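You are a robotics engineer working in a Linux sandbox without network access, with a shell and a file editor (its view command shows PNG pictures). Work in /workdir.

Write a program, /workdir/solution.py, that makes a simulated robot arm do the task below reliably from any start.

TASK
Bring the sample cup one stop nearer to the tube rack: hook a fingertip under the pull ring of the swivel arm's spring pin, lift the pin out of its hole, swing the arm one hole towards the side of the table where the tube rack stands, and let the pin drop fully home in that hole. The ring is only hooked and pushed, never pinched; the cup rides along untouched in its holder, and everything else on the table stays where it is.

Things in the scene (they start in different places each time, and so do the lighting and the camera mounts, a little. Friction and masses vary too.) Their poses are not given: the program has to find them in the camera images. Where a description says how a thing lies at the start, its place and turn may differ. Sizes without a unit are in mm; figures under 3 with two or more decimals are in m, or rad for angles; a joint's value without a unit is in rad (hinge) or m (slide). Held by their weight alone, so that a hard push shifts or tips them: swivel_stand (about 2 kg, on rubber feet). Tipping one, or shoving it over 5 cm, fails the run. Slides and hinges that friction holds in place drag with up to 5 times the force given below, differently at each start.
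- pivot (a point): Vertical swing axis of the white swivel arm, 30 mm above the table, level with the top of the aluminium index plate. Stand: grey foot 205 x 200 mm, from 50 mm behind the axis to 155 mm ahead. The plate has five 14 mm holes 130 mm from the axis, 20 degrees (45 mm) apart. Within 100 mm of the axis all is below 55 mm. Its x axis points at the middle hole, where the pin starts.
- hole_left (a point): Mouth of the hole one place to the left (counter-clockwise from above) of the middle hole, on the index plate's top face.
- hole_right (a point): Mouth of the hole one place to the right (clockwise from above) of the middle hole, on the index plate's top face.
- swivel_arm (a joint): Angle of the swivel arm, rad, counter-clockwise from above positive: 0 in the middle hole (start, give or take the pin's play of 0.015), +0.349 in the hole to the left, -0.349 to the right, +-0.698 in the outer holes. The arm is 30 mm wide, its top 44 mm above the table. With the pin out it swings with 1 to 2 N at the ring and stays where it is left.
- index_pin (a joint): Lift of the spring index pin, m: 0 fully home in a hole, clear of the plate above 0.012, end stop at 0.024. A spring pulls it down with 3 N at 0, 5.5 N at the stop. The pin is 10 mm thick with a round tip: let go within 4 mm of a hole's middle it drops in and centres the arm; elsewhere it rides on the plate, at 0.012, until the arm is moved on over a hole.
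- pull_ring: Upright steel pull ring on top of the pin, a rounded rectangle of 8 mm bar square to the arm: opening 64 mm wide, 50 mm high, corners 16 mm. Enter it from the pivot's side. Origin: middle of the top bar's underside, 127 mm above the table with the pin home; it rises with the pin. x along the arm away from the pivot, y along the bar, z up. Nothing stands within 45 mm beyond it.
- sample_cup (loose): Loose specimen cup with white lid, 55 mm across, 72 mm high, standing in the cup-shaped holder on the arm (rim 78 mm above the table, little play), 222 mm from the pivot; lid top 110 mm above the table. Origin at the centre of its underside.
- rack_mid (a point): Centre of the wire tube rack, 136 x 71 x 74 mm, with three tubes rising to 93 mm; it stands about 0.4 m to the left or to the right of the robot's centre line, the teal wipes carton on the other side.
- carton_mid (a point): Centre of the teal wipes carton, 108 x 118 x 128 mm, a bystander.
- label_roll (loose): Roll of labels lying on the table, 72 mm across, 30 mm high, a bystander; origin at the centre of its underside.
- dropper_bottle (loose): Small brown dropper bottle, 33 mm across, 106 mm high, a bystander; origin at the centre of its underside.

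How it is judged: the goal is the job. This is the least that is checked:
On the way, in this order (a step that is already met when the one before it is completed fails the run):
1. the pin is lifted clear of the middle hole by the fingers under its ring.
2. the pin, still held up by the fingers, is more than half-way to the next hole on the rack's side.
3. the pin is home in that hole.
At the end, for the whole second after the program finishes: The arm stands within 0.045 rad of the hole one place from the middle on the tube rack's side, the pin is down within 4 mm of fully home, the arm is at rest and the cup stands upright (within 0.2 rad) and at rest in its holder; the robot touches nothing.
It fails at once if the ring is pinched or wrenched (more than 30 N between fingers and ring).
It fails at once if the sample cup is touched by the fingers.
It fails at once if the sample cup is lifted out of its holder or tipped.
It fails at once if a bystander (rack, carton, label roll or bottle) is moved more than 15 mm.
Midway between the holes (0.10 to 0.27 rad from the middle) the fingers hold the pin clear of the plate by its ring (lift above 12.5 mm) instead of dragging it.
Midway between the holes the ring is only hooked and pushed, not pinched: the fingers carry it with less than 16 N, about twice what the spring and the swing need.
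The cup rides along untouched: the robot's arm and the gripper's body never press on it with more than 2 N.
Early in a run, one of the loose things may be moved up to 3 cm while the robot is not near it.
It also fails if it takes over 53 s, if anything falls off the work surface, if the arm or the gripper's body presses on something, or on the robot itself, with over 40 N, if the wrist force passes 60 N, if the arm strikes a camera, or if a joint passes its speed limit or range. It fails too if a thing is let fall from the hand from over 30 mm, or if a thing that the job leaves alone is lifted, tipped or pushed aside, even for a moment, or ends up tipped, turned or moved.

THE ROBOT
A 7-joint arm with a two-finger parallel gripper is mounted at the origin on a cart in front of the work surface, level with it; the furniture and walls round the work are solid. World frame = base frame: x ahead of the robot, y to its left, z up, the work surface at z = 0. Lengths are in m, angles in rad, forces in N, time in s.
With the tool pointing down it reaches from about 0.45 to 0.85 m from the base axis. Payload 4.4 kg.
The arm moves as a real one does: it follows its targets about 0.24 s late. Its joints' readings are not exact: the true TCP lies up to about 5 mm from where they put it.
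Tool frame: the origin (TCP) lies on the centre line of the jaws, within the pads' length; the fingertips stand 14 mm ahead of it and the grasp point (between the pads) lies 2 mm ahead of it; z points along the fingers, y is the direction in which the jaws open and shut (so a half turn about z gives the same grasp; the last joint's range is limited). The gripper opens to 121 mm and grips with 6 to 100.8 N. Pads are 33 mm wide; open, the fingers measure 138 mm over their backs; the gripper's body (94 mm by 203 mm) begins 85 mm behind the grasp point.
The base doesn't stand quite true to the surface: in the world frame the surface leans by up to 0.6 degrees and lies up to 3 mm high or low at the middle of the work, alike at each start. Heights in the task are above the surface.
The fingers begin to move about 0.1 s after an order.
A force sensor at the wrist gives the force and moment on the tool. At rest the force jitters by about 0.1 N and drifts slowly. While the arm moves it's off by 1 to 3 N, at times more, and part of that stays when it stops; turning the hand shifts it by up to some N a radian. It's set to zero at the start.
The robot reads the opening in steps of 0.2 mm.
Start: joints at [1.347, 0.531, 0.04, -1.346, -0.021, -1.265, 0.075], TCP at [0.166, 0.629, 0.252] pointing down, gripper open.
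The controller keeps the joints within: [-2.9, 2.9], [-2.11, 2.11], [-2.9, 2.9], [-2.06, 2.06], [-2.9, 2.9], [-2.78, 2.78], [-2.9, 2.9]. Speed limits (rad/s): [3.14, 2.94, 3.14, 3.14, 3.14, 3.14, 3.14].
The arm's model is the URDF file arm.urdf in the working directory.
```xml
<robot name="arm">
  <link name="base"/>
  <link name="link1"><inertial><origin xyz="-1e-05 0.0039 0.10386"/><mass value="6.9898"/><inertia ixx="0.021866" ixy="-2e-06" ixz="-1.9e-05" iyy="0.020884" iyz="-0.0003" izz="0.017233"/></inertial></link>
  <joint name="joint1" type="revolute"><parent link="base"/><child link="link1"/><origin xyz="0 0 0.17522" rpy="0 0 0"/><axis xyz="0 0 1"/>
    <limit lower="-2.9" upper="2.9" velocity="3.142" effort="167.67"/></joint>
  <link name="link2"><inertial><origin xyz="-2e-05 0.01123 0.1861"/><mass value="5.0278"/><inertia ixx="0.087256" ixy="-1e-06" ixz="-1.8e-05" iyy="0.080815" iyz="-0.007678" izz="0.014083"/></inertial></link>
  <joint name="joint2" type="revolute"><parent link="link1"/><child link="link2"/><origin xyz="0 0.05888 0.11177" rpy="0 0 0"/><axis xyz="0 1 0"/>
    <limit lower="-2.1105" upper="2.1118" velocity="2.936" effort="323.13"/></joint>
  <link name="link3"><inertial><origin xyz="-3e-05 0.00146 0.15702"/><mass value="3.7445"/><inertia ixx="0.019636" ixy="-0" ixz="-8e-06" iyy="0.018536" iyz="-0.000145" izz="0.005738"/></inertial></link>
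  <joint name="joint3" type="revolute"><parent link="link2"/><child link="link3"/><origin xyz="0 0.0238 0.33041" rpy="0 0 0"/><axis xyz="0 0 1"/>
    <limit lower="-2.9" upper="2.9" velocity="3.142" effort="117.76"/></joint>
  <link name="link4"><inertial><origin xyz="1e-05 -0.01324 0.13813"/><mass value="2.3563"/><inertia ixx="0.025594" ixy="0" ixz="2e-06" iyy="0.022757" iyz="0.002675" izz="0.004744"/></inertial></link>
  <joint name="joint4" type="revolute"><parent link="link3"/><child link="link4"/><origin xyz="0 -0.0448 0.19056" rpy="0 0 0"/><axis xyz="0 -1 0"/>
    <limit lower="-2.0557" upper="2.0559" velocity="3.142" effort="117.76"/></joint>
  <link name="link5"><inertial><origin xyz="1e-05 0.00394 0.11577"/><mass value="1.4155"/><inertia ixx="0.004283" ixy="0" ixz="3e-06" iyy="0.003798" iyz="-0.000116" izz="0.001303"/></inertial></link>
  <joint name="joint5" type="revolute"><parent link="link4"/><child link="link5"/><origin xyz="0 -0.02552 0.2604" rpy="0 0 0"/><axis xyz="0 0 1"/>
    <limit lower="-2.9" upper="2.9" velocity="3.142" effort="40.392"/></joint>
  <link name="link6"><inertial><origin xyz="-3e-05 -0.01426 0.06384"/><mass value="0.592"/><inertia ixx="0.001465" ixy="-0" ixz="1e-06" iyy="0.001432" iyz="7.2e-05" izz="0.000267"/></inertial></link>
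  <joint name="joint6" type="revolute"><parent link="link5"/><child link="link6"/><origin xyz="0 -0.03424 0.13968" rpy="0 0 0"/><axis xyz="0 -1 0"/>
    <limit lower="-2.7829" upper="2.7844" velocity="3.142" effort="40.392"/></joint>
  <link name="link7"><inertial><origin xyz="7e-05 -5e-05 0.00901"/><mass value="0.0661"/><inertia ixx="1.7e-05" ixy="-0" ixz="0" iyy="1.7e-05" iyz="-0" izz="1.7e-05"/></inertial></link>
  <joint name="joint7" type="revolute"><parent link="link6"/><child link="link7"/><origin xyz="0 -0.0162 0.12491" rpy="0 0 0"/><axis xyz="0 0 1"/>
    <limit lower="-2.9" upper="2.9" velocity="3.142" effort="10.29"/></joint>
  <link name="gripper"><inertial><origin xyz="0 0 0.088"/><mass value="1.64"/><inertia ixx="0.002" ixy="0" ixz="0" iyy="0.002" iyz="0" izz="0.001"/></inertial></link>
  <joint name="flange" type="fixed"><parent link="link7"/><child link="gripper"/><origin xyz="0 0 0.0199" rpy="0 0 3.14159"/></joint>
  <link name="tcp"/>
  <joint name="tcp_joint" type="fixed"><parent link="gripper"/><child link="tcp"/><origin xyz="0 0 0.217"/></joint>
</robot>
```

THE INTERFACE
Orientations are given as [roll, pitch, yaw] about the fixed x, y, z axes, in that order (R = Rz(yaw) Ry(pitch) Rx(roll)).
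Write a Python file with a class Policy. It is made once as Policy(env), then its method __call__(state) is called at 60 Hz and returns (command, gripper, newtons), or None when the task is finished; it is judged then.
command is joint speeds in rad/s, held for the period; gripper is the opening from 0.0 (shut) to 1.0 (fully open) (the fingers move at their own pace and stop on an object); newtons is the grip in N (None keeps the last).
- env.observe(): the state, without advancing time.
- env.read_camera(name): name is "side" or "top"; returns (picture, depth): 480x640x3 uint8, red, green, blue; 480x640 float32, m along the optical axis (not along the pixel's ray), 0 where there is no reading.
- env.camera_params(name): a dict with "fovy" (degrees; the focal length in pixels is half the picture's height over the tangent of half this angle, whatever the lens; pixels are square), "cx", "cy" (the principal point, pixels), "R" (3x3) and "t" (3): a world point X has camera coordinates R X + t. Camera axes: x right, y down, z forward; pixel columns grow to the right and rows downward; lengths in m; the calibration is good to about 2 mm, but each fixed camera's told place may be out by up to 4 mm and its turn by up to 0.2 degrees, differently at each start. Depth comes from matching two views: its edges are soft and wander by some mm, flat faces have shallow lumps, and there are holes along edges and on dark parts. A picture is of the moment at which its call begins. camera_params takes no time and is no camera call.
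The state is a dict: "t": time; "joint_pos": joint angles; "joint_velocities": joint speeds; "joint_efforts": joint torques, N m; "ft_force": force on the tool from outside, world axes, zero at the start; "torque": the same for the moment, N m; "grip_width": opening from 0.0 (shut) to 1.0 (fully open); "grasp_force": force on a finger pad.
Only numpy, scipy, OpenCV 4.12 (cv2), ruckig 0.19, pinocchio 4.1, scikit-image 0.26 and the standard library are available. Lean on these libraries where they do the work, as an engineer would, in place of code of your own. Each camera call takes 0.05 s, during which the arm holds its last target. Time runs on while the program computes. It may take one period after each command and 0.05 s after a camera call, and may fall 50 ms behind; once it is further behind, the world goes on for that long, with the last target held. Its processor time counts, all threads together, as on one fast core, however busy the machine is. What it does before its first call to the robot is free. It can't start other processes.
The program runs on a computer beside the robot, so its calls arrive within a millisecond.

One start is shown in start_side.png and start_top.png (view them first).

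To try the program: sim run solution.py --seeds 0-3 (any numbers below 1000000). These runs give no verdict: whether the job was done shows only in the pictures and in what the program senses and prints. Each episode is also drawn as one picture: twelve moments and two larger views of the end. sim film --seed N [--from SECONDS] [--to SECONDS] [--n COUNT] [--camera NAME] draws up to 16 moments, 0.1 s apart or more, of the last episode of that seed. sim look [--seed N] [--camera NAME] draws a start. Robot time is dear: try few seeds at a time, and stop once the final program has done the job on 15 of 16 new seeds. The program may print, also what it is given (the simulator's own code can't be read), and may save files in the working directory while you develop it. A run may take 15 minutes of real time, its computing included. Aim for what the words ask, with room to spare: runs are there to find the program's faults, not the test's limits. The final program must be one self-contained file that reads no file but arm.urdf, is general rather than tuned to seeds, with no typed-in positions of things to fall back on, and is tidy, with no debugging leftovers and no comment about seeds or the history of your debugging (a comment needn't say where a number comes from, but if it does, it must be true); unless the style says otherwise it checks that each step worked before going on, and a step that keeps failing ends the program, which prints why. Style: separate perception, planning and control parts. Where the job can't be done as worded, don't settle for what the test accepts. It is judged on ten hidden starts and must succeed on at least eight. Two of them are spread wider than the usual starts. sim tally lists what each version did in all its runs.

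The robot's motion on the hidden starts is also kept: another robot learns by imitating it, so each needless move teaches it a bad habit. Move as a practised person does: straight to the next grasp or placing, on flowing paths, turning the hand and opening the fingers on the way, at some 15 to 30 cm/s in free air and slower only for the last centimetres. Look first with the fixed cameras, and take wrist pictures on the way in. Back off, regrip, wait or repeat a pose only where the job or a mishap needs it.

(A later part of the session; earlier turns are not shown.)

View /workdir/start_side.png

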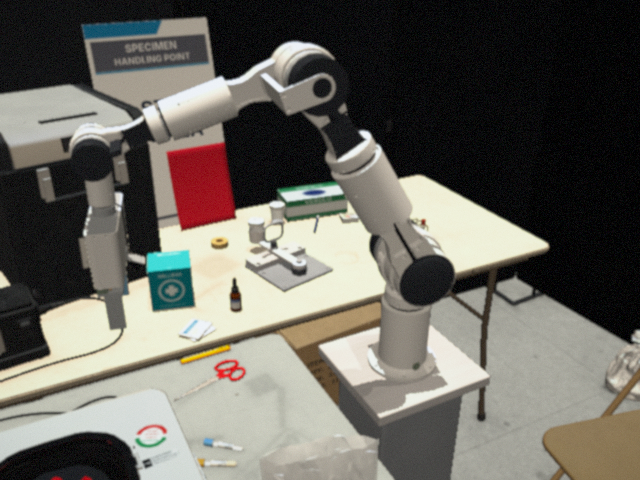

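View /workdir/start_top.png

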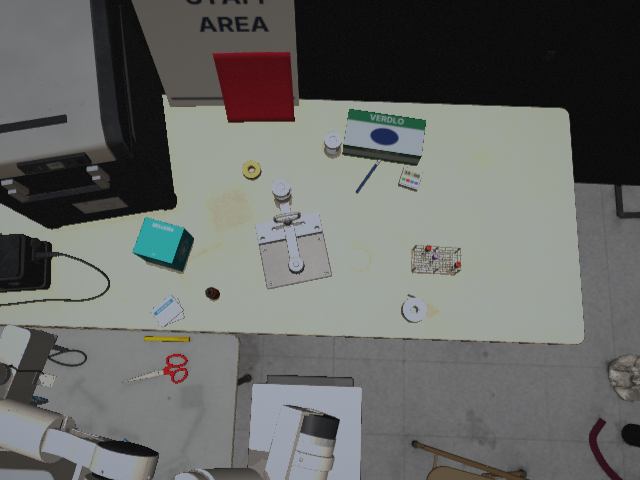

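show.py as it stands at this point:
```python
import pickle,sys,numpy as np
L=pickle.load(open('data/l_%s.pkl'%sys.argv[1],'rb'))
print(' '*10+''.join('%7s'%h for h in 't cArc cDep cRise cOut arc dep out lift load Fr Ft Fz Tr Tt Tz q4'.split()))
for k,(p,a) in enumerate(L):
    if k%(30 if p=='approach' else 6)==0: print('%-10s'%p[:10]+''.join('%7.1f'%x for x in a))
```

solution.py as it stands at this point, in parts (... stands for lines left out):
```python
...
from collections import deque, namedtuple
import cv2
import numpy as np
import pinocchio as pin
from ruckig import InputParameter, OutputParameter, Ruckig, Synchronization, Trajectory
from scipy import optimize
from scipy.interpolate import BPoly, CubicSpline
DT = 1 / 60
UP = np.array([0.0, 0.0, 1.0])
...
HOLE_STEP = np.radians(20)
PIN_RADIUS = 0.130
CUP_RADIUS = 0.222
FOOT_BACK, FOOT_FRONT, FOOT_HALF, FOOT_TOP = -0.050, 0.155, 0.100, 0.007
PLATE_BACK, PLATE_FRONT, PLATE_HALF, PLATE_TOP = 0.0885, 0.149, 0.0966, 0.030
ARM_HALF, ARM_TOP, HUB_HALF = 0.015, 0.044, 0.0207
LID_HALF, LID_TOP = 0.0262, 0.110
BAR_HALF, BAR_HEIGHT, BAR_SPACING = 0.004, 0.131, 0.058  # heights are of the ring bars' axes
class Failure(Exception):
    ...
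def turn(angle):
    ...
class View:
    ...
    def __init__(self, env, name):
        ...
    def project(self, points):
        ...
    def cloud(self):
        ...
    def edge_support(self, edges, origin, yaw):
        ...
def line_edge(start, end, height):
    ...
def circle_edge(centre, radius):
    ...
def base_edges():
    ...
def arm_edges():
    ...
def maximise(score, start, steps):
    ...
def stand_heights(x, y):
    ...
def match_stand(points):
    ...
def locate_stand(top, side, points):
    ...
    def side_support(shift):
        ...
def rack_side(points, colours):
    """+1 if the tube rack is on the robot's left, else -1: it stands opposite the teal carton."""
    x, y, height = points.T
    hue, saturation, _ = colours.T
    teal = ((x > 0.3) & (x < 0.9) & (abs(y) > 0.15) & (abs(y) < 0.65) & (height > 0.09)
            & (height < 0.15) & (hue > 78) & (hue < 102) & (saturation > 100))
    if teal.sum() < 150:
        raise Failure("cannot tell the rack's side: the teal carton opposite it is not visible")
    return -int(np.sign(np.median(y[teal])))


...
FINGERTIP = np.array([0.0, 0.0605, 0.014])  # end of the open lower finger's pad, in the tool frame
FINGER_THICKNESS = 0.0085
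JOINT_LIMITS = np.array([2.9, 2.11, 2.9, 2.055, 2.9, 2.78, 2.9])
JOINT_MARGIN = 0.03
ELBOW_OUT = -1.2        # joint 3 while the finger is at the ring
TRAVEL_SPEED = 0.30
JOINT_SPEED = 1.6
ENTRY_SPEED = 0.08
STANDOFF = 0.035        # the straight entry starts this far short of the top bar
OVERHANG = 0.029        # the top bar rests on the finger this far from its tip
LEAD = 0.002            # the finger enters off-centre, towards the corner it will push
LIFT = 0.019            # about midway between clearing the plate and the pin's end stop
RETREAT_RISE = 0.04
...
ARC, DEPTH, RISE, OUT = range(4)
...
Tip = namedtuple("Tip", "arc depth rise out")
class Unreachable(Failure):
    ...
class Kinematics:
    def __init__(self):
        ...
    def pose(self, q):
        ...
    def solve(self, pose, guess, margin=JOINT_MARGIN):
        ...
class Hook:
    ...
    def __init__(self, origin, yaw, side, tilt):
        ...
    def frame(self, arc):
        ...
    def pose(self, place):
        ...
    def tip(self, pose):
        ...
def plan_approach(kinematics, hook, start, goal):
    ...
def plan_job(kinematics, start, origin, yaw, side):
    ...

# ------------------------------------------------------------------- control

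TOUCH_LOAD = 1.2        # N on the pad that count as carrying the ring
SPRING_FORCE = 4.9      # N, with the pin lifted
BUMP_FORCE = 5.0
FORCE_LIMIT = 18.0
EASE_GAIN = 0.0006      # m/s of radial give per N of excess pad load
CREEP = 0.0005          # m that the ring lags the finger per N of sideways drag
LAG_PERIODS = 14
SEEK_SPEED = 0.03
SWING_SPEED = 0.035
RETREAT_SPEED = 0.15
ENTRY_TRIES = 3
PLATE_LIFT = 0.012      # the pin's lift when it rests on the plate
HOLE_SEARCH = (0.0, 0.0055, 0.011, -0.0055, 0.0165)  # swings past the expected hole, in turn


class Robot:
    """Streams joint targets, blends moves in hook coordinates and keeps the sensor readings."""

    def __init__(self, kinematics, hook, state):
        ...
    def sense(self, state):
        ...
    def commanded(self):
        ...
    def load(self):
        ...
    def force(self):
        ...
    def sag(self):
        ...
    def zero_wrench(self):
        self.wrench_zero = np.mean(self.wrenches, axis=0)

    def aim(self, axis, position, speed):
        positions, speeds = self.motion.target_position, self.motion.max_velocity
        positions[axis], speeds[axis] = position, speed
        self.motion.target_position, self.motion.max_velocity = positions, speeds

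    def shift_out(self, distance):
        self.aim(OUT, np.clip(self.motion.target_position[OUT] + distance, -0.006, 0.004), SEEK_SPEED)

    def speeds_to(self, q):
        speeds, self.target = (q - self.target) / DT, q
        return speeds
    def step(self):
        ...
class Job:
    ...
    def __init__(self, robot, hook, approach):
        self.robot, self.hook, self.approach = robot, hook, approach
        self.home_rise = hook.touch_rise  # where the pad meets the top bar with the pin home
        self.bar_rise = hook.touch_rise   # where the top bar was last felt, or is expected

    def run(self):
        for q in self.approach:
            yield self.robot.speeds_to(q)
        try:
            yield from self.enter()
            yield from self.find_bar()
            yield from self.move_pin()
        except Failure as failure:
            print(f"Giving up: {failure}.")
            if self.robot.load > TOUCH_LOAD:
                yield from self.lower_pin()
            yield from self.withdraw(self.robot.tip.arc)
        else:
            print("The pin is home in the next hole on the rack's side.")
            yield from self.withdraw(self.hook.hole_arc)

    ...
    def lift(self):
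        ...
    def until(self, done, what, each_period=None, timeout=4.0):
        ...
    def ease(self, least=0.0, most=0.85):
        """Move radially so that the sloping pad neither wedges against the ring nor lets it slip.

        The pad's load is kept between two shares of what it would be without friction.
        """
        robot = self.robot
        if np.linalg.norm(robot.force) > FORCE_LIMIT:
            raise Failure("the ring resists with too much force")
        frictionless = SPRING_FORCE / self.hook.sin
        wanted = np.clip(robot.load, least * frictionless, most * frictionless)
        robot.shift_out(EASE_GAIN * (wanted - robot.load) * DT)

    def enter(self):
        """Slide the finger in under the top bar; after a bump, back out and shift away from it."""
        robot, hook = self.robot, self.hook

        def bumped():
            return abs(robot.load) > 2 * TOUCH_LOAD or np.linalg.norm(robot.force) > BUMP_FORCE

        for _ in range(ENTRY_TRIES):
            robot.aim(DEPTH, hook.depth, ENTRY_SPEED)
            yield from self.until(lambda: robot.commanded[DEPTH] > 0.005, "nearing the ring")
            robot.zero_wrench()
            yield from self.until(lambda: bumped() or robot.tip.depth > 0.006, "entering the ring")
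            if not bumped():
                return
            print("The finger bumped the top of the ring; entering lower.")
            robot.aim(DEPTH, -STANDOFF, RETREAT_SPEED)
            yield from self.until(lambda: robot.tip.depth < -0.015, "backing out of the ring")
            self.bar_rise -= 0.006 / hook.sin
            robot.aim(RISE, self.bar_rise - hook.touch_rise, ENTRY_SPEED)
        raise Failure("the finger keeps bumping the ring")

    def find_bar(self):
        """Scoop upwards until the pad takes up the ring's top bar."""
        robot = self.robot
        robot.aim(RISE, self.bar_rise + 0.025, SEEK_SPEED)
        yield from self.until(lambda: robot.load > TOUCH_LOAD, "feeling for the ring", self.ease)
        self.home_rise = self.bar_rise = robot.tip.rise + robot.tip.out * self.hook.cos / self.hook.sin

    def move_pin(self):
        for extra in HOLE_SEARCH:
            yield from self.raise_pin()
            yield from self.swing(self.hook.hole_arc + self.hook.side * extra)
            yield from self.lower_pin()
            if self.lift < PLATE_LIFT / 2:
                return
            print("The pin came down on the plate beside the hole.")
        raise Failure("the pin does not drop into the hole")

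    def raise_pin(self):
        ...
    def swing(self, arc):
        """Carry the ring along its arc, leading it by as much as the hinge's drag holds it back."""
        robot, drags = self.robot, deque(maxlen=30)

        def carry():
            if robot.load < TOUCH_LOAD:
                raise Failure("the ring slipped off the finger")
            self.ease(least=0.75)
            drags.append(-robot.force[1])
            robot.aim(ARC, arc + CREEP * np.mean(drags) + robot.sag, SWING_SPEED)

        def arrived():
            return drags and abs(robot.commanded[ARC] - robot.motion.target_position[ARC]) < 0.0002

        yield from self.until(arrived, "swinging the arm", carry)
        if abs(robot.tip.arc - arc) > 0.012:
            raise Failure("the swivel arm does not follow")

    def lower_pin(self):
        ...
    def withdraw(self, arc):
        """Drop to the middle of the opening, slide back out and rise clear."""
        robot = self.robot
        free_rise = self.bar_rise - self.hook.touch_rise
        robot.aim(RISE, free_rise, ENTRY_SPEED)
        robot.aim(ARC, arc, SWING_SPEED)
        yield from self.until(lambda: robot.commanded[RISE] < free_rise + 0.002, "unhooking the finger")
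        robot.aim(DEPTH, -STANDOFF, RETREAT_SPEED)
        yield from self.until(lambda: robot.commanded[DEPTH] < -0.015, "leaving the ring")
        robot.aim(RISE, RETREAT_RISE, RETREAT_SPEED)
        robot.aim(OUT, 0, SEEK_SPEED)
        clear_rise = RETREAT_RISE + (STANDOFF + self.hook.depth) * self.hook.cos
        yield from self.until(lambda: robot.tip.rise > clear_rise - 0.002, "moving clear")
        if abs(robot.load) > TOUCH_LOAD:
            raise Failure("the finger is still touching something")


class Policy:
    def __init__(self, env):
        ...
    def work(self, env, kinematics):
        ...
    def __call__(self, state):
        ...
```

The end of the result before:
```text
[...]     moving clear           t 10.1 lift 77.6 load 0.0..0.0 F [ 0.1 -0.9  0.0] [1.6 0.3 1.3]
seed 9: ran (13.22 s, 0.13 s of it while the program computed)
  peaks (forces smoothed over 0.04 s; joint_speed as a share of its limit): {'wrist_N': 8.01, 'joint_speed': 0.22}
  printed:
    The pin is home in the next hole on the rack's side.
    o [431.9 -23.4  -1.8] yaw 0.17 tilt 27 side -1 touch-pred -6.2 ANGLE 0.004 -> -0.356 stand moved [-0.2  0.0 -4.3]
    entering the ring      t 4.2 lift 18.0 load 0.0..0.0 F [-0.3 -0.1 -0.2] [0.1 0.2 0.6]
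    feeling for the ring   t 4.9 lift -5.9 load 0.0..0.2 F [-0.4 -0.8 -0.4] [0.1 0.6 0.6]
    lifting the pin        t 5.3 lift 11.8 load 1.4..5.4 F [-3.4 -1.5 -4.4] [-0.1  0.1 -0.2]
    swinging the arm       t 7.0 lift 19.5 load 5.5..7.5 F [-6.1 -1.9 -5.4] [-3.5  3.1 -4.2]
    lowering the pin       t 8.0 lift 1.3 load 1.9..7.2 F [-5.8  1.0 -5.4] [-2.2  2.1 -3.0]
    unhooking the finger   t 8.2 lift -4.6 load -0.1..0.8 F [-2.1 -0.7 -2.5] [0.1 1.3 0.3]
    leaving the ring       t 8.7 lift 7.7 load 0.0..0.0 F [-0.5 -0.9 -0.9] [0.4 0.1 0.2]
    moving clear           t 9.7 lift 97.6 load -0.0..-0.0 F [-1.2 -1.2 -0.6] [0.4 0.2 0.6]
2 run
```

```bash
cd /workdir; python3 mk.py dev.py 0,0,0 50 "HOLE_SEARCH=(-0.011,-0.0055,0,0.0055)"; sim run dev.py --seeds 5 | grep -v drawn; python3 mk.py dev.py 9,0,8; sim run dev.py --seeds 9| grep -v drawn;  python3 mk.py dev.py -5,0,-2; sim run dev.py --seeds 4| grep -v drawn
```

```text
seed 5: ran (17.09 s, 0.16 s of it while the program computed)
  peaks (forces smoothed over 0.04 s; joint_speed as a share of its limit): {'wrist_N': 9.07, 'joint_speed': 0.37}
  printed:
    The pin came down on the plate beside the hole.
    The pin came down on the plate beside the hole.
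    The pin is home in the next hole on the rack's side.
    o [438.6 -18.8  -0.3] yaw -0.13 tilt 37 side 1 touch-pred 3.1 ANGLE 0.004 -> 0.352 stand moved [-0.3  0.0  2.6]
    entering the ring      t 4.5 lift 13.2 load -0.0..-0.0 F [-0.4 -0.2 -0.1] [0.5 0.5 0.4]
    feeling for the ring   t 5.4 lift 2.6 load 0.0..0.0 F [-1.0 -0.4 -1.6] [ 0.5  0.7 -0.2]
    lifting the pin        t 5.9 lift 11.5 load 1.3..4.5 F [-2.2 -1.5 -4.9] [-0.0  0.1 -1.6]
    swinging the arm       t 7.2 lift 18.7 load 4.6..7.5 F [-6.5 -3.7 -6.4] [-2.3 -1.5 -4.3]
    lowering the pin       t 7.9 lift 9.8 load 1.4..9.1 F [-7.8 -3.0 -5.4] [-4.5 -1.2 -0.2]
    lifting the pin        t 8.8 lift 13.1 load -0.1..2.1 F [-3.7 -1.0 -1.3] [ 0.2  0.3 -0.2]
    swinging the arm       t 9.1 lift 18.3 load 3.2..5.6 F [-3.5 -1.4 -5.1] [ 0.2 -0.4 -1.8]
    lowering the pin       t 9.8 lift 11.3 load 1.6..8.1 F [-6.9 -2.8 -5.0] [-3.6 -1.3  0.2]
    lifting the pin        t 10.6 lift 13.8 load -0.1..1.9 F [-3.4 -1.1 -1.2] [-0.0  0.3  0.3]
    swinging the arm       t 11.1 lift 18.5 load 3.0..5.8 F [-3.1 -2.9 -5.0] [-0.5 -0.3 -1.8]
    lowering the pin       t 12.0 lift 2.0 load 1.3..7.8 F [-6.4 -3.1 -5.5] [-3.2 -2.2 -2.4]
    unhooking the finger   t 12.2 lift -2.3 load -0.0..1.0 F [-3.4 -1.8 -1.9] [-0.1 -0.1 -0.1]
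    leaving the ring       t 12.7 lift 6.3 load 0.0..0.0 F [-0.5 -0.9 -1.6] [ 0.4 -0.0  0.3]
    moving clear           t 13.6 lift 80.3 load 0.0..0.0 F [-1.6 -0.8 -1.7] [0.1 0.3 0.3]
1 run
seed 9: ran (23.32 s, 0.12 s of it while the program computed)
  peaks (forces smoothed over 0.04 s; joint_speed as a share of its limit): {'wrist_N': 49.45, 'joint_speed': 0.29}
  printed:
    The finger bumped the top of the ring; entering lower.
    The pin came down on the plate beside the hole.
    The pin came down on the plate beside the hole.
    The pin came down on the plate beside the hole.
    The pin came down on the plate beside the hole.
    The pin came down on the plate beside the hole.
    Giving up: the pin does not drop into the hole.
    o [431.9 -23.4  -1.8] yaw 0.17 tilt 38 side -1 touch-pred -22.2 ANGLE 0.004 -> -0.360 stand moved [4.7 0.6 4.2]
    entering the ring      t 4.1 lift 22.9 load -1.8..0.0 F [-0.1  0.0 -0.1] [0.1 0.4 0.1]
    backing out of the ring t 4.8 lift 28.0 load -52.4..29.8 F [-14.5  -0.4  -4.4] [-0.2  3.0 39.7]
    entering the ring      t 5.5 lift 8.9 load 0.0..0.0 F [-0.0  0.0 -0.1] [0.1 0.5 0.3]
    feeling for the ring   t 5.9 lift -12.5 load -0.0..1.1 F [-0.7 -0.5  0.3] [-0.1  0.7  1.3]
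    lifting the pin        t 6.3 lift 12.0 load 1.8..8.9 F [-9.2  0.5 -3.6] [-0.8  1.2  0.7]
    swinging the arm       t 8.0 lift 18.7 load 4.1..8.6 F [-8.3  0.8 -4.8] [-2.4  5.7 -0.7]
    lowering the pin       t 8.7 lift 6.8 load 2.3..4.8 F [-3.2  1.8 -4.5] [-1.7  3.1 -2.3]
    lifting the pin        t 9.6 lift 11.6 load -0.0..3.2 F [-1.9 -0.9 -3.3] [0.0 2.7 1.0]
    swinging the arm       t 9.9 lift 17.5 load 3.3..5.0 F [-2.9 -1.9 -3.4] [-1.6 -0.9 -3.0]
    lowering the pin       t 10.6 lift 7.1 load 1.5..7.6 F [-6.9 -1.9 -4.0] [-3.0  0.8 -1.5]
    lifting the pin        t 11.6 lift 11.6 load -0.2..2.9 F [-4.1 -0.5 -2.8] [-0.0  0.6  0.8]
    swinging the arm       t 12.0 lift 18.6 load 2.9..5.9 F [-4.3 -1.0 -4.0] [-1.0  2.0 -2.9]
    lowering the pin       t 12.8 lift 8.0 load 1.3..6.9 F [-6.2  1.1 -4.0] [-4.0  2.4 -0.5]
    lifting the pin        t 13.7 lift 11.6 load -0.1..3.6 F [-3.5 -0.5 -3.4] [-0.2  0.9  1.0]
    swinging the arm       t 14.8 lift 18.9 load 3.6..6.4 F [-5.0 -5.6 -4.3] [-1.1 -0.1 -2.9]
    lowering the pin       t 15.4 lift 10.0 load 1.9..5.8 F [-4.5 -5.6 -2.9] [-2.6 -2.5  0.8]
    lifting the pin        t 16.3 lift 12.0 load -0.0..2.8 F [-2.4 -2.2 -0.5] [-0.2  0.8  1.0]
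    swinging the arm       t 17.5 lift 19.4 load 3.6..6.4 F [-5.9 -0.2 -4.2] [-0.7  6.5 -1.1]
    lowering the pin       t 18.1 lift 11.8 load 2.1..5.8 F [-6.5  1.9 -2.7] [-3.9  5.3  0.7]
    unhooking the finger   t 18.2 lift 7.3 load -0.0..0.9 F [-3.5 -0.1  0.4] [-0.8  1.5  0.9]
    leaving the ring       t 18.8 lift 15.5 load -0.0..0.0 F [-0.7 -0.5 -0.4] [0.4 0.3 1.2]
    moving clear           t 19.8 lift 104.5 load -0.0..-0.0 F [-1.5 -1.0  0.3] [0.4 1.8 1.3]
1 run
seed 4: ran (22.88 s, 0.1 s of it while the program computed)
  peaks (forces smoothed over 0.04 s; joint_speed as a share of its limit): {'wrist_N': 9.75, 'joint_speed': 0.46}
  printed:
    The pin came down on the plate beside the hole.
    The pin came down on the plate beside the hole.
    The pin came down on the plate beside the hole.
    The pin came down on the plate beside the hole.
    The pin came down on the plate beside the hole.
    Giving up: the pin does not drop into the hole.
    o [493.2  99.3  -0.8] yaw -0.25 tilt 45 side 1 touch-pred 15.3 ANGLE 0.004 -> 0.540 stand moved [-0.7 -0.2  4.8]
    entering the ring      t 5.2 lift 8.1 load -0.0..-0.0 F [-0.4 -0.2 -0.9] [0.1 0.4 0.0]
    feeling for the ring   t 6.6 lift 15.0 load -0.0..0.2 F [-0.6 -1.1 -1.4] [ 0.6 -0.1 -0.3]
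    lifting the pin        t 7.0 lift 11.9 load 1.4..4.3 F [-0.7 -1.1 -4.8] [ 0.2 -0.3 -0.9]
    swinging the arm       t 8.7 lift 18.8 load 4.4..8.0 F [-6.9 -4.9 -6.0] [-0.8 -1.1 -4.7]
    lowering the pin       t 9.4 lift 10.0 load 1.2..8.0 F [-5.9 -4.7 -5.8] [-2.6 -2.9 -1.0]
    lifting the pin        t 10.2 lift 11.9 load -0.1..1.5 F [-2.3 -2.5 -0.7] [ 0.7 -0.6  0.1]
    swinging the arm       t 10.6 lift 18.1 load 2.9..5.0 F [-1.4 -3.7 -5.4] [ 0.5 -0.6 -1.2]
    lowering the pin       t 11.2 lift 11.1 load 1.4..7.8 F [-5.3 -4.1 -5.6] [-1.6 -2.8 -0.5]
    lifting the pin        t 12.1 lift 13.2 load -0.1..0.9 F [-2.6 -2.6 -1.3] [ 0.7 -0.4  0.1]
    swinging the arm       t 12.5 lift 18.5 load 2.4..4.8 F [-1.3 -3.6 -5.2] [ 0.6 -0.9 -1.2]
    lowering the pin       t 13.1 lift 11.9 load 1.4..7.5 F [-5.1 -4.1 -5.3] [-1.4 -2.4 -0.6]
    lifting the pin        t 14.0 lift 13.9 load -0.1..0.9 F [-2.5 -2.2 -0.8] [ 0.7 -0.2  0.1]
    swinging the arm       t 14.9 lift 19.1 load 2.5..5.5 F [-2.9 -1.5 -5.5] [ 0.5  1.6 -1.1]
    lowering the pin       t 15.6 lift 11.1 load 1.2..5.0 F [-1.8  0.4 -5.5] [-0.4  1.1 -3.2]
    lifting the pin        t 16.4 lift 12.0 load -0.0..4.8 F [-2.3 -1.8 -5.3] [ 0.2  0.5 -0.6]
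    swinging the arm       t 17.4 lift 18.9 load 4.9..8.5 F [-6.8 -4.9 -5.2] [-2.2 -1.9 -4.4]
    lowering the pin       t 18.0 lift 13.0 load 1.7..9.0 F [-7.6 -5.0 -5.1] [-3.9 -1.9 -0.4]
    unhooking the finger   t 18.2 lift 7.2 load -0.1..1.1 F [-3.1 -1.7 -0.5] [ 1.0 -1.3  0.2]
    leaving the ring       t 18.7 lift 13.0 load 0.0..0.0 F [ 0.1 -1.7 -1.5] [ 0.9 -0.4 -0.0]
    moving clear           t 19.4 lift 59.2 load 0.0..0.0 F [-0.5 -1.7 -1.1] [ 0.4 -0.4  0.2]
1 run
```

```bash
cd /workdir; python3 show.py 493 | awk '$0~/swing|lower/' | sed -n '14,22p;42,64p'; python3 mk.py dev.py 0,0,0 50 "HOLE_SEARCH=(-0.011,); CREEP=0"; rm data/l_*; sim run dev.py --seeds 0,2,4,7,9,10 | grep -E "ANGLE|swinging|lowering"; python3 - <<'E'
import pickle,glob,numpy as np
for f in sorted(glob.glob('data/l_*')):
    L=pickle.load(open(f,'rb')); A=np.array([a for p,a in L if p.startswith('lower')]); S=np.array([a for p,a in L if p.startswith('swing')]); Z=np.array([a for p,a in L if p.startswith('enter')])
    print(f,'finger arc at lift 14: %.1f'%A[np.argmax(A[:,8]<14),5],'Ft %.1f'%S[-30:,11].mean(),'Tr %.1f'%(S[-30:,13].mean()-Z[:,13].mean()))
E
```

```text
swinging t    8.4   42.0   41.3   51.7   -0.8   32.8    4.1   -1.1   18.8    7.7   -5.8   -3.6   -5.4   -7.2   30.1   -3.6 -188.6
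swinging t    8.5   45.2   41.3   51.7   -0.9   36.1    4.0   -1.2   18.8    7.8   -6.8   -4.1   -5.5   -7.2   30.4   -3.5 -188.8
swinging t    8.6   47.3   41.3   51.7   -1.0   39.4    3.9   -1.4   18.8    7.9   -6.8   -4.6   -5.8   -7.2   30.7   -3.5 -188.9
lowering t    8.7   48.1   41.3   51.7   -1.1   42.3    3.8   -1.5   18.8    8.0   -5.9   -4.7   -5.8   -7.1   31.0   -3.4 -189.1
lowering t    8.8   48.2   41.3   50.7   -1.7   44.5    3.7   -1.6   18.8    8.0   -5.8   -4.0   -5.5   -7.0   31.2   -3.2 -189.2
lowering t    8.9   48.2   41.3   47.8   -2.2   45.8    3.7   -1.7   18.7    7.9   -5.8   -4.0   -5.2   -6.9   30.2   -3.3 -189.3
lowering t    9.0   48.2   41.3   44.8   -2.4   46.7    3.9   -1.8   18.3    7.5   -5.1   -4.0   -5.1   -6.7   29.4   -3.0 -189.5
lowering t    9.1   48.2   41.3   41.8   -2.6   47.3    5.0   -1.9   16.7    6.8   -4.9   -4.1   -4.8   -6.6   27.4   -3.0 -189.7
lowering t    9.2   48.2   41.3   38.8   -2.7   47.5    6.7   -2.0   14.3    6.2   -4.3   -3.9   -3.9   -6.3   25.9   -2.8 -190.0
lowering t   13.0   57.3   41.3   39.3   -4.8   57.2    4.9   -4.2   14.6    6.5   -4.7   -4.0   -4.3   -6.8   26.9   -3.1 -190.7
lowering t   13.1   57.3   41.3   36.3   -4.8   57.8    6.9   -3.3   12.6    2.3   -3.7   -2.9   -1.5   -2.7   17.1   -1.2 -190.9
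swinging t   14.0   57.3   41.3   51.7   -4.8   57.0    4.6   -4.9   14.3    2.5    0.5   -0.8   -1.1   -1.3   17.1   -0.3 -190.9
swinging t   14.1   56.9   41.3   51.7   -4.7   57.0    2.8   -5.4   16.2    3.3    0.5   -1.1   -4.2   -2.0   17.5   -0.8 -190.7
swinging t   14.2   55.2   41.3   51.7   -4.6   57.0    1.9   -5.3   17.7    4.0    0.1   -1.5   -4.9   -1.9   19.5   -0.5 -190.5
swinging t   14.3   52.1   41.3   51.7   -4.5   56.8    1.5   -5.3   18.2    4.7   -1.1   -0.9   -5.2    1.3   21.9    1.5 -190.4
swinging t   14.4   48.6   41.3   51.7   -4.5   56.0    1.6   -5.2   18.3    5.2   -2.2    0.7   -5.3    3.9   23.9    3.3 -190.3
swinging t   14.5   45.1   41.3   51.7   -4.5   53.6    1.5   -5.0   18.6    5.4   -2.5    0.6   -4.5    4.0   24.0    3.2 -190.3
swinging t   14.6   42.1   41.3   51.7   -4.5   50.6    1.3   -4.8   19.0    5.5   -2.8    0.8   -4.2    4.0   24.4    3.2 -190.2
swinging t   14.7   40.3   41.3   51.7   -4.5   47.5    1.3   -4.7   19.2    5.4   -2.9    1.4   -4.9    3.8   23.8    3.0 -190.1
swinging t   14.8   39.4   41.3   51.7   -4.5   44.7    1.4   -4.6   19.2    5.1   -2.5    1.0   -5.4    3.7   23.0    3.0 -190.0
swinging t   14.9   38.8   41.3   51.7   -4.5   42.6    1.5   -4.5   19.1    4.9   -1.9    0.8   -5.3    3.7   22.3    3.1 -189.9
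lowering t   15.0   38.4   41.3   51.6   -4.6   41.1    1.5   -4.4   19.1    4.7   -1.7    1.1   -5.5    3.6   21.9    2.8 -189.8
lowering t   15.1   38.3   41.3   49.8   -5.1   40.1    1.6   -4.4   19.1    4.5   -1.6    0.8   -5.3    3.4   21.1    2.7 -189.8
lowering t   15.2   38.3   41.3   46.8   -5.2   39.4    1.7   -4.3   18.9    4.5   -1.4    0.8   -5.4    3.5   21.5    2.7 -189.8
lowering t   15.3   38.3   41.3   43.8   -5.2   39.1    2.5   -4.2   17.8    4.7   -1.7    0.8   -4.9    3.4   21.8    2.5 -189.9
lowering t   15.4   38.3   41.3   40.8   -5.2   39.0    4.0   -4.4   15.6    3.7   -1.0    0.6   -4.6    2.6   19.0    2.3 -190.2
lowering t   15.5   38.3   41.3   37.8   -5.2   38.9    5.9   -4.5   12.9    2.9   -0.4    0.7   -4.0    2.5   17.3    2.0 -190.5
swinging t   16.4   38.4   41.3   51.7   -5.2   37.1    4.5   -5.8   13.5    5.1   -2.4   -2.1   -5.0   -3.6   23.2   -1.4 -190.6
swinging t   16.5   39.1   41.3   51.7   -5.2   37.2    2.6   -5.8   16.2    5.8   -3.2   -2.5   -4.4   -5.6   25.1   -2.3 -190.4
swinging t   16.6   41.4   41.3   51.7   -5.2   37.4    1.5   -5.7   17.9    6.3   -3.5   -3.8   -4.8   -6.7   26.6   -2.8 -190.2
swinging t   16.7   44.7   41.3   51.7   -5.3   38.1    1.0   -5.7   18.5    6.4   -3.6   -4.4   -5.1   -7.7   26.4   -3.7 -190.2
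swinging t   16.8   48.2   41.3   51.7   -5.3   40.5    0.7   -5.9   18.8    6.0   -3.2   -4.4   -5.0   -7.8   25.8   -3.9 -190.2
    o [488.9 -81.4  -1.8] yaw -0.29 tilt 42 side -1 touch-pred 3.8 ANGLE -0.008 -> -0.260 stand moved [-0.1  0.0 -2.6]
    swinging the arm       t 7.4 lift 19.7 load 4.0..6.2 F [-3.8 -1.3 -5.2] [-0.3  4.3 -4.0]
    lowering the pin       t 8.0 lift 11.5 load 1.3..5.4 F [-1.5  3.4 -5.0] [-0.4  4.1 -2.7]
    o [425.2 -24.4  -0.7] yaw -0.24 tilt 35 side -1 touch-pred -2.8 ANGLE 0.000 -> -0.228 stand moved [ 0.4  0.8 -7.3]
    swinging the arm       t 7.4 lift 19.1 load 5.0..7.0 F [-5.4 -2.6 -6.5] [-2.6  5.6 -4.8]
    lowering the pin       t 8.0 lift 12.3 load 2.0..5.9 F [-4.0  3.5 -5.8] [-2.5  4.7 -3.6]
    o [493.2  99.3  -0.8] yaw -0.25 tilt 46 side 1 touch-pred 8.2 ANGLE 0.004 -> 0.272 stand moved [-0.4 -0.3  4.3]
    swinging the arm       t 8.2 lift 18.8 load 4.3..7.2 F [-4.6 -4.2 -4.9] [-0.5 -1.1 -4.2]
    lowering the pin       t 8.8 lift 11.9 load 2.4..7.4 F [-4.9 -4.5 -5.1] [-2.4 -3.0 -3.5]
    o [443.8  10.8  -0.6] yaw -0.16 tilt 37 side 1 touch-pred -0.6 ANGLE -0.004 -> 0.244 stand moved [ 0.1 -0.1  0.4]
    swinging the arm       t 7.1 lift 18.7 load 4.4..8.6 F [-7.8 -5.3 -5.1] [-2.3 -1.8 -4.3]
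    lowering the pin       t 7.8 lift 10.0 load 1.7..8.6 F [-7.9 -4.2 -4.9] [-3.5 -1.4 -0.3]
    o [431.9 -23.4  -1.8] yaw 0.17 tilt 37 side -1 touch-pred -2.7 ANGLE 0.004 -> -0.236 stand moved [-0.1 -0.0 -2.3]
    swinging the arm       t 6.7 lift 19.4 load 4.7..7.7 F [-5.9 -1.7 -5.5] [-1.8  3.4 -4.6]
    lowering the pin       t 7.2 lift 12.8 load 2.1..6.7 F [-4.8  1.5 -5.5] [-1.2  3.2 -4.0]
    o [ 408.0 -147.6   -1.0] yaw -0.22 tilt 35 side -1 touch-pred 3.5 ANGLE 0.000 -> -0.252 stand moved [-0.2  0.1 -2.8]
    swinging the arm       t 7.3 lift 19.6 load 4.5..6.5 F [-4.1 -0.2 -6.1] [-1.7  3.0 -4.7]
    lowering the pin       t 7.9 lift 13.1 load 2.1..4.7 F [-1.8  1.6 -5.4] [ 0.1  2.8 -4.0]
data/l_408.pkl finger arc at lift 14: -34.1 Ft 2.5 Tr 3.5
data/l_425.pkl finger arc at lift 14: -34.0 Ft 5.0 Tr 9.4
data/l_432.pkl finger arc at lift 14: -35.0 Ft 2.7 Tr 4.3
data/l_444.pkl finger arc at lift 14: 34.4 Ft -4.8 Tr -9.6
data/l_489.pkl finger arc at lift 14: -35.3 Ft 3.8 Tr 7.4
data/l_493.pkl finger arc at lift 14: 34.3 Ft -3.4 Tr -5.5
```

```bash
cd /workdir; python3 - <<'E'
s=open('solution.py').read()
def rep(a,b):
    global s
    assert s.count(a)==1,a
    s=s.replace(a,b)
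rep("EASE_GAIN = 0.0006      #","EASE_GAIN = 0.0009      #")
rep("CREEP = 0.0005          # m that the ring lags the finger per N of sideways drag","TRAIL = 0.0013          # m that the ring falls behind the finger in a swing ...\nTRAIL_PER_N = 0.0004    # ... and further, per N of the hinge's drag")
rep("(0.0, 0.0055, 0.011, -0.0055, 0.0165)","(0.0, 0.0055, -0.0045, 0.011, -0.009, 0.016)")
rep("SEEK_SPEED = 0.03\n","THREAD_SPEED = 0.06\nSEEK_SPEED = 0.03\n")
rep("robot.aim(DEPTH, hook.depth, ENTRY_SPEED)","robot.aim(DEPTH, hook.depth, THREAD_SPEED)")
rep("robot.commanded[DEPTH] > 0.005","robot.commanded[DEPTH] > -0.003")
rep("robot.tip.depth > 0.006","robot.tip.depth > 0.012")
rep("abs(robot.load) > 2 * TOUCH_LOAD or","abs(robot.load) > TOUCH_LOAD or")
rep("""            robot.aim(DEPTH, -STANDOFF, RETREAT_SPEED)
            yield from self.until(lambda: robot.tip.depth < -0.015, "backing out of the ring")
            self.bar_rise -= 0.006 / hook.sin""","""            robot.flinch()
            yield from self.until(lambda: robot.tip.depth < -0.02, "backing out of the ring")
            self.bar_rise -= 0.009 / hook.sin""")
rep("""    def shift_out(self""",'''    def flinch(self):
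        """Reverse along the finger at once, as the lagging arm is still moving in."""
        velocity = self.motion.current_velocity
        velocity[DEPTH] = -TRAVEL_SPEED
        self.motion.current_velocity = velocity
        self.aim(DEPTH, -STANDOFF, RETREAT_SPEED)

    def shift_out(self''')
rep("velocity[DEPTH] = -TRAVEL_SPEED","velocity[DEPTH] = -FLINCH_SPEED")
rep("ENTRY_TRIES = 3","FLINCH_SPEED = 0.22\nENTRY_TRIES = 3")
rep("""        self.bar_rise = hook.touch_rise   # where the top bar was last felt, or is expected
""","""        self.bar_rise = hook.touch_rise   # where the top bar was last felt, or is expected
        self.hole_arc = hook.hole_arc
""")
rep("self.withdraw(self.hook.hole_arc)","self.withdraw(self.hole_arc)")
rep("""        robot = self.robot
        robot.aim(RISE, self.bar_rise + 0.025""","""        robot, hook = self.robot, self.hook
        robot.aim(RISE, self.bar_rise + 0.03""")
rep("""        self.home_rise = self.bar_rise = robot.tip.rise + robot.tip.out * self.hook.cos / self.hook.sin
""","""        self.home_rise = self.bar_rise = robot.tip.rise + robot.tip.out * hook.cos / hook.sin
        # A late touch on the sloping pad mostly means a ring further out, which a smaller turn moves as far.
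        further_out = 0.75 * (self.home_rise - hook.touch_rise) * hook.sin / hook.cos
        self.hole_arc *= PIN_RADIUS / (PIN_RADIUS + further_out)
""")
rep("""            yield from self.swing(self.hook.hole_arc + self.hook.side * extra)
""","""            yield from self.swing(self.hole_arc + self.hook.side * extra)
            carrying_out = self.robot.commanded[OUT]
""")
rep("""beside the hole.")
""","""beside the hole.")
            self.robot.aim(OUT, carrying_out, SEEK_SPEED)
""")
rep("drags.append(-robot.force[1])\n            robot.aim(ARC, arc + CREEP * np.mean(drags) + robot.sag, SWING_SPEED)","drags.append(abs(robot.force[1]))\n            trail = self.hook.side * (TRAIL + TRAIL_PER_N * np.mean(drags))\n            robot.aim(ARC, arc + trail + robot.sag, SWING_SPEED)")
rep("abs(robot.tip.arc - arc) > 0.012","abs(robot.tip.arc - arc) > 0.015")
rep("clear_rise - 0.002","clear_rise - 0.004")
rep("(height > 0.09)","(height > 0.10)"); rep("(hue > 78) & (hue < 102) & (saturation > 100)","(hue > 72) & (hue < 108) & (saturation > 80)")
open('solution.py','w').write(s)
E
python3 mk.py dev.py 9,0,8; sim run dev.py --seeds 9| grep -v drawn;  python3 mk.py dev.py -5,0,-2; sim run dev.py --seeds 4| grep -v drawn; python3 mk.py dev.py 3,6,0; sim run dev.py --seeds 2,11| grep -v drawn
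```

```text
seed 9: ran (14.28 s, 0.12 s of it while the program computed)
  peaks (forces smoothed over 0.04 s; joint_speed as a share of its limit): {'wrist_N': 40.95, 'joint_speed': 0.29}
  printed:
    The finger bumped the top of the ring; entering lower.
    The pin is home in the next hole on the rack's side.
    o [431.9 -23.4  -1.8] yaw 0.17 tilt 38 side -1 touch-pred -22.3 ANGLE 0.004 -> -0.360 stand moved [ 0.2  0.2 -5.5]
    entering the ring      t 4.2 lift 23.4 load -0.0..-0.0 F [-0.2 -0.1 -0.3] [0.1 0.2 0.0]
    backing out of the ring t 4.6 lift 32.6 load -38.7..27.3 F [-15.0   0.2  -0.8] [-0.0  3.0 39.6]
    entering the ring      t 5.5 lift 2.4 load -0.0..-0.0 F [ 0.0 -0.7 -0.7] [0.8 0.0 0.0]
    feeling for the ring   t 6.0 lift -16.7 load -0.0..0.4 F [ 0.0 -1.1 -0.6] [0.7 0.3 0.4]
    lifting the pin        t 6.5 lift 11.5 load 1.3..9.3 F [-8.1 -0.1 -4.9] [ 0.3  1.5 -0.1]
    swinging the arm       t 8.3 lift 19.0 load 4.1..8.6 F [-7.2  1.3 -5.8] [-0.8  3.0 -4.4]
    lowering the pin       t 9.1 lift 5.3 load 2.3..5.5 F [-3.6  1.3 -5.1] [-0.7  2.4 -3.3]
    unhooking the finger   t 9.2 lift 0.6 load -0.2..1.0 F [-1.9 -0.8 -2.9] [0.2 2.1 0.4]
    leaving the ring       t 9.8 lift 9.3 load -0.0..-0.0 F [-0.0 -0.9 -1.2] [ 0.8 -0.3  0.3]
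    moving clear           t 10.8 lift 102.8 load -0.0..-0.0 F [-0.8 -1.3 -0.9] [ 1.0 -0.0  0.6]
1 run
seed 4: ran (14.73 s, 0.1 s of it while the program computed)
  peaks (forces smoothed over 0.04 s; joint_speed as a share of its limit): {'wrist_N': 8.14, 'joint_speed': 0.46}
  printed:
    The pin is home in the next hole on the rack's side.
    o [493.2  99.3  -0.8] yaw -0.25 tilt 45 side 1 touch-pred 15.4 ANGLE 0.004 -> 0.352 stand moved [-0.4 -0.2  4.4]
    entering the ring      t 5.5 lift 4.3 load -0.0..-0.0 F [-0.4 -0.4 -0.5] [0.7 0.6 0.0]
    feeling for the ring   t 6.9 lift 15.1 load 0.0..0.4 F [-0.2 -0.9 -0.8] [0.7 0.2 0.3]
    lifting the pin        t 7.3 lift 11.9 load 1.7..4.3 F [-0.7 -1.2 -4.6] [ 0.7 -0.1 -1.0]
    swinging the arm       t 8.8 lift 19.0 load 4.4..7.5 F [-6.0 -4.5 -5.7] [-0.7 -1.0 -4.4]
    lowering the pin       t 9.8 lift 1.5 load 1.3..7.6 F [-4.9 -3.9 -5.2] [ 0.1 -2.8 -0.5]
    unhooking the finger   t 10.0 lift -4.6 load -0.0..1.3 F [ 0.1 -2.8 -0.6] [ 0.3 -1.1  0.4]
    leaving the ring       t 10.5 lift 1.6 load 0.0..0.0 F [-0.1 -1.2 -1.6] [1.1 0.1 0.2]
    moving clear           t 11.2 lift 57.1 load -0.0..-0.0 F [-0.1 -1.7 -1.3] [0.7 0.0 0.8]
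1 run
seed 2: ran (19.16 s, 0.12 s of it while the program computed)
  peaks (forces smoothed over 0.04 s; joint_speed as a share of its limit): {'wrist_N': 9.04, 'joint_speed': 0.37}
  printed:
    The pin came down on the plate beside the hole.
    The pin came down on the plate beside the hole.
    The pin came down on the plate beside the hole.
    The pin is home in the next hole on the rack's side.
    o [425.2 -24.4  -0.7] yaw -0.24 tilt 35 side -1 touch-pred -8.6 ANGLE 0.000 -> -0.360 stand moved [1.6 0.3 1.9]
    entering the ring      t 5.1 lift 9.4 load -0.0..-0.0 F [-0.5 -0.3 -1.3] [0.5 0.8 0.3]
    feeling for the ring   t 5.6 lift -6.9 load 0.0..0.8 F [-0.7 -0.4 -1.0] [ 0.1  0.8 -0.7]
    lifting the pin        t 6.1 lift 11.9 load 1.9..6.4 F [-4.6 -0.7 -4.7] [-0.7  0.3 -0.9]
    swinging the arm       t 7.9 lift 19.1 load 4.7..7.4 F [-5.9 -1.8 -6.1] [-2.3  5.1 -4.4]
    lowering the pin       t 8.3 lift 15.4 load 1.6..5.6 F [-3.8  2.8 -5.2] [-3.1  4.3 -2.8]
    lifting the pin        t 9.1 lift 15.7 load -0.0..1.9 F [-3.0 -0.3 -2.2] [ 1.0  2.4 -0.4]
    swinging the arm       t 9.1 lift 16.0 load 2.5..2.5 F [-0.3 -0.4 -1.3] [-0.3 -0.4 -1.3]
    lowering the pin       t 9.6 lift 15.0 load 1.5..5.0 F [-2.3 -3.9 -5.4] [-0.2 -0.4 -1.7]
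    lifting the pin        t 10.4 lift 15.7 load -0.1..2.1 F [-2.0 -2.3 -1.4] [ 0.6  0.2 -0.0]
    swinging the arm       t 10.8 lift 18.7 load 2.6..6.0 F [-3.2 -5.4 -5.3] [ 0.1 -0.2 -1.8]
    lowering the pin       t 11.4 lift 14.3 load 1.4..7.5 F [-5.2 -6.2 -5.1] [-3.3 -2.5 -0.2]
    lifting the pin        t 12.2 lift 14.9 load -0.1..2.3 F [-3.0 -1.9 -1.8] [ 0.4  0.3 -0.0]
    swinging the arm       t 13.2 lift 19.2 load 2.8..6.0 F [-4.2 -0.5 -5.4] [-0.2  5.3 -2.2]
    lowering the pin       t 14.1 lift 3.3 load 1.3..5.6 F [-3.8  3.0 -5.2] [-2.1  4.6 -2.5]
    unhooking the finger   t 14.2 lift -0.3 load -0.0..0.6 F [-2.7  0.2 -2.1] [0.4 2.5 0.0]
    leaving the ring       t 14.7 lift 9.1 load -0.0..-0.0 F [-0.4 -0.4 -1.5] [ 0.6  0.7 -0.0]
    moving clear           t 15.6 lift 91.8 load -0.0..-0.0 F [-1.2 -1.1 -0.9] [-0.1  0.8  0.5]
seed 11: ran (13.87 s, 0.13 s of it while the program computed)
  peaks (forces smoothed over 0.04 s; joint_speed as a share of its limit): {'wrist_N': 6.64, 'joint_speed': 0.38}
  printed:
    The pin is home in the next hole on the rack's side.
    o [444.5 -79.9   0.2] yaw -0.28 tilt 38 side -1 touch-pred 3.4 ANGLE -0.004 -> -0.356 stand moved [-0.1 -0.0 -4.9]
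    entering the ring      t 4.9 lift 8.3 load -0.0..-0.0 F [-1.2 -0.0 -0.0] [0.0 0.5 0.5]
    feeling for the ring   t 5.8 lift 3.0 load 0.0..0.7 F [-1.4 -1.1 -0.1] [-0.3  0.3  0.6]
    lifting the pin        t 6.2 lift 11.6 load 1.9..4.1 F [-2.2 -1.2 -4.0] [-0.5 -0.6 -0.5]
    swinging the arm       t 7.9 lift 19.5 load 3.7..5.7 F [-4.8 -1.9 -5.5] [-2.0  2.8 -4.1]
    lowering the pin       t 8.8 lift 1.4 load 1.5..5.2 F [-3.3  1.4 -4.7] [-1.8  2.1 -0.5]
    unhooking the finger   t 9.0 lift -3.7 load -0.0..1.4 F [-2.2 -0.6 -0.5] [-0.5  1.3  0.8]
    leaving the ring       t 9.5 lift 5.1 load -0.0..-0.0 F [-0.7 -1.0 -1.0] [0.0 0.4 0.6]
    moving clear           t 10.3 lift 76.7 load -0.0..-0.0 F [-1.4 -1.0 -0.9] [-0.1  0.5  1.1]
2 run
```

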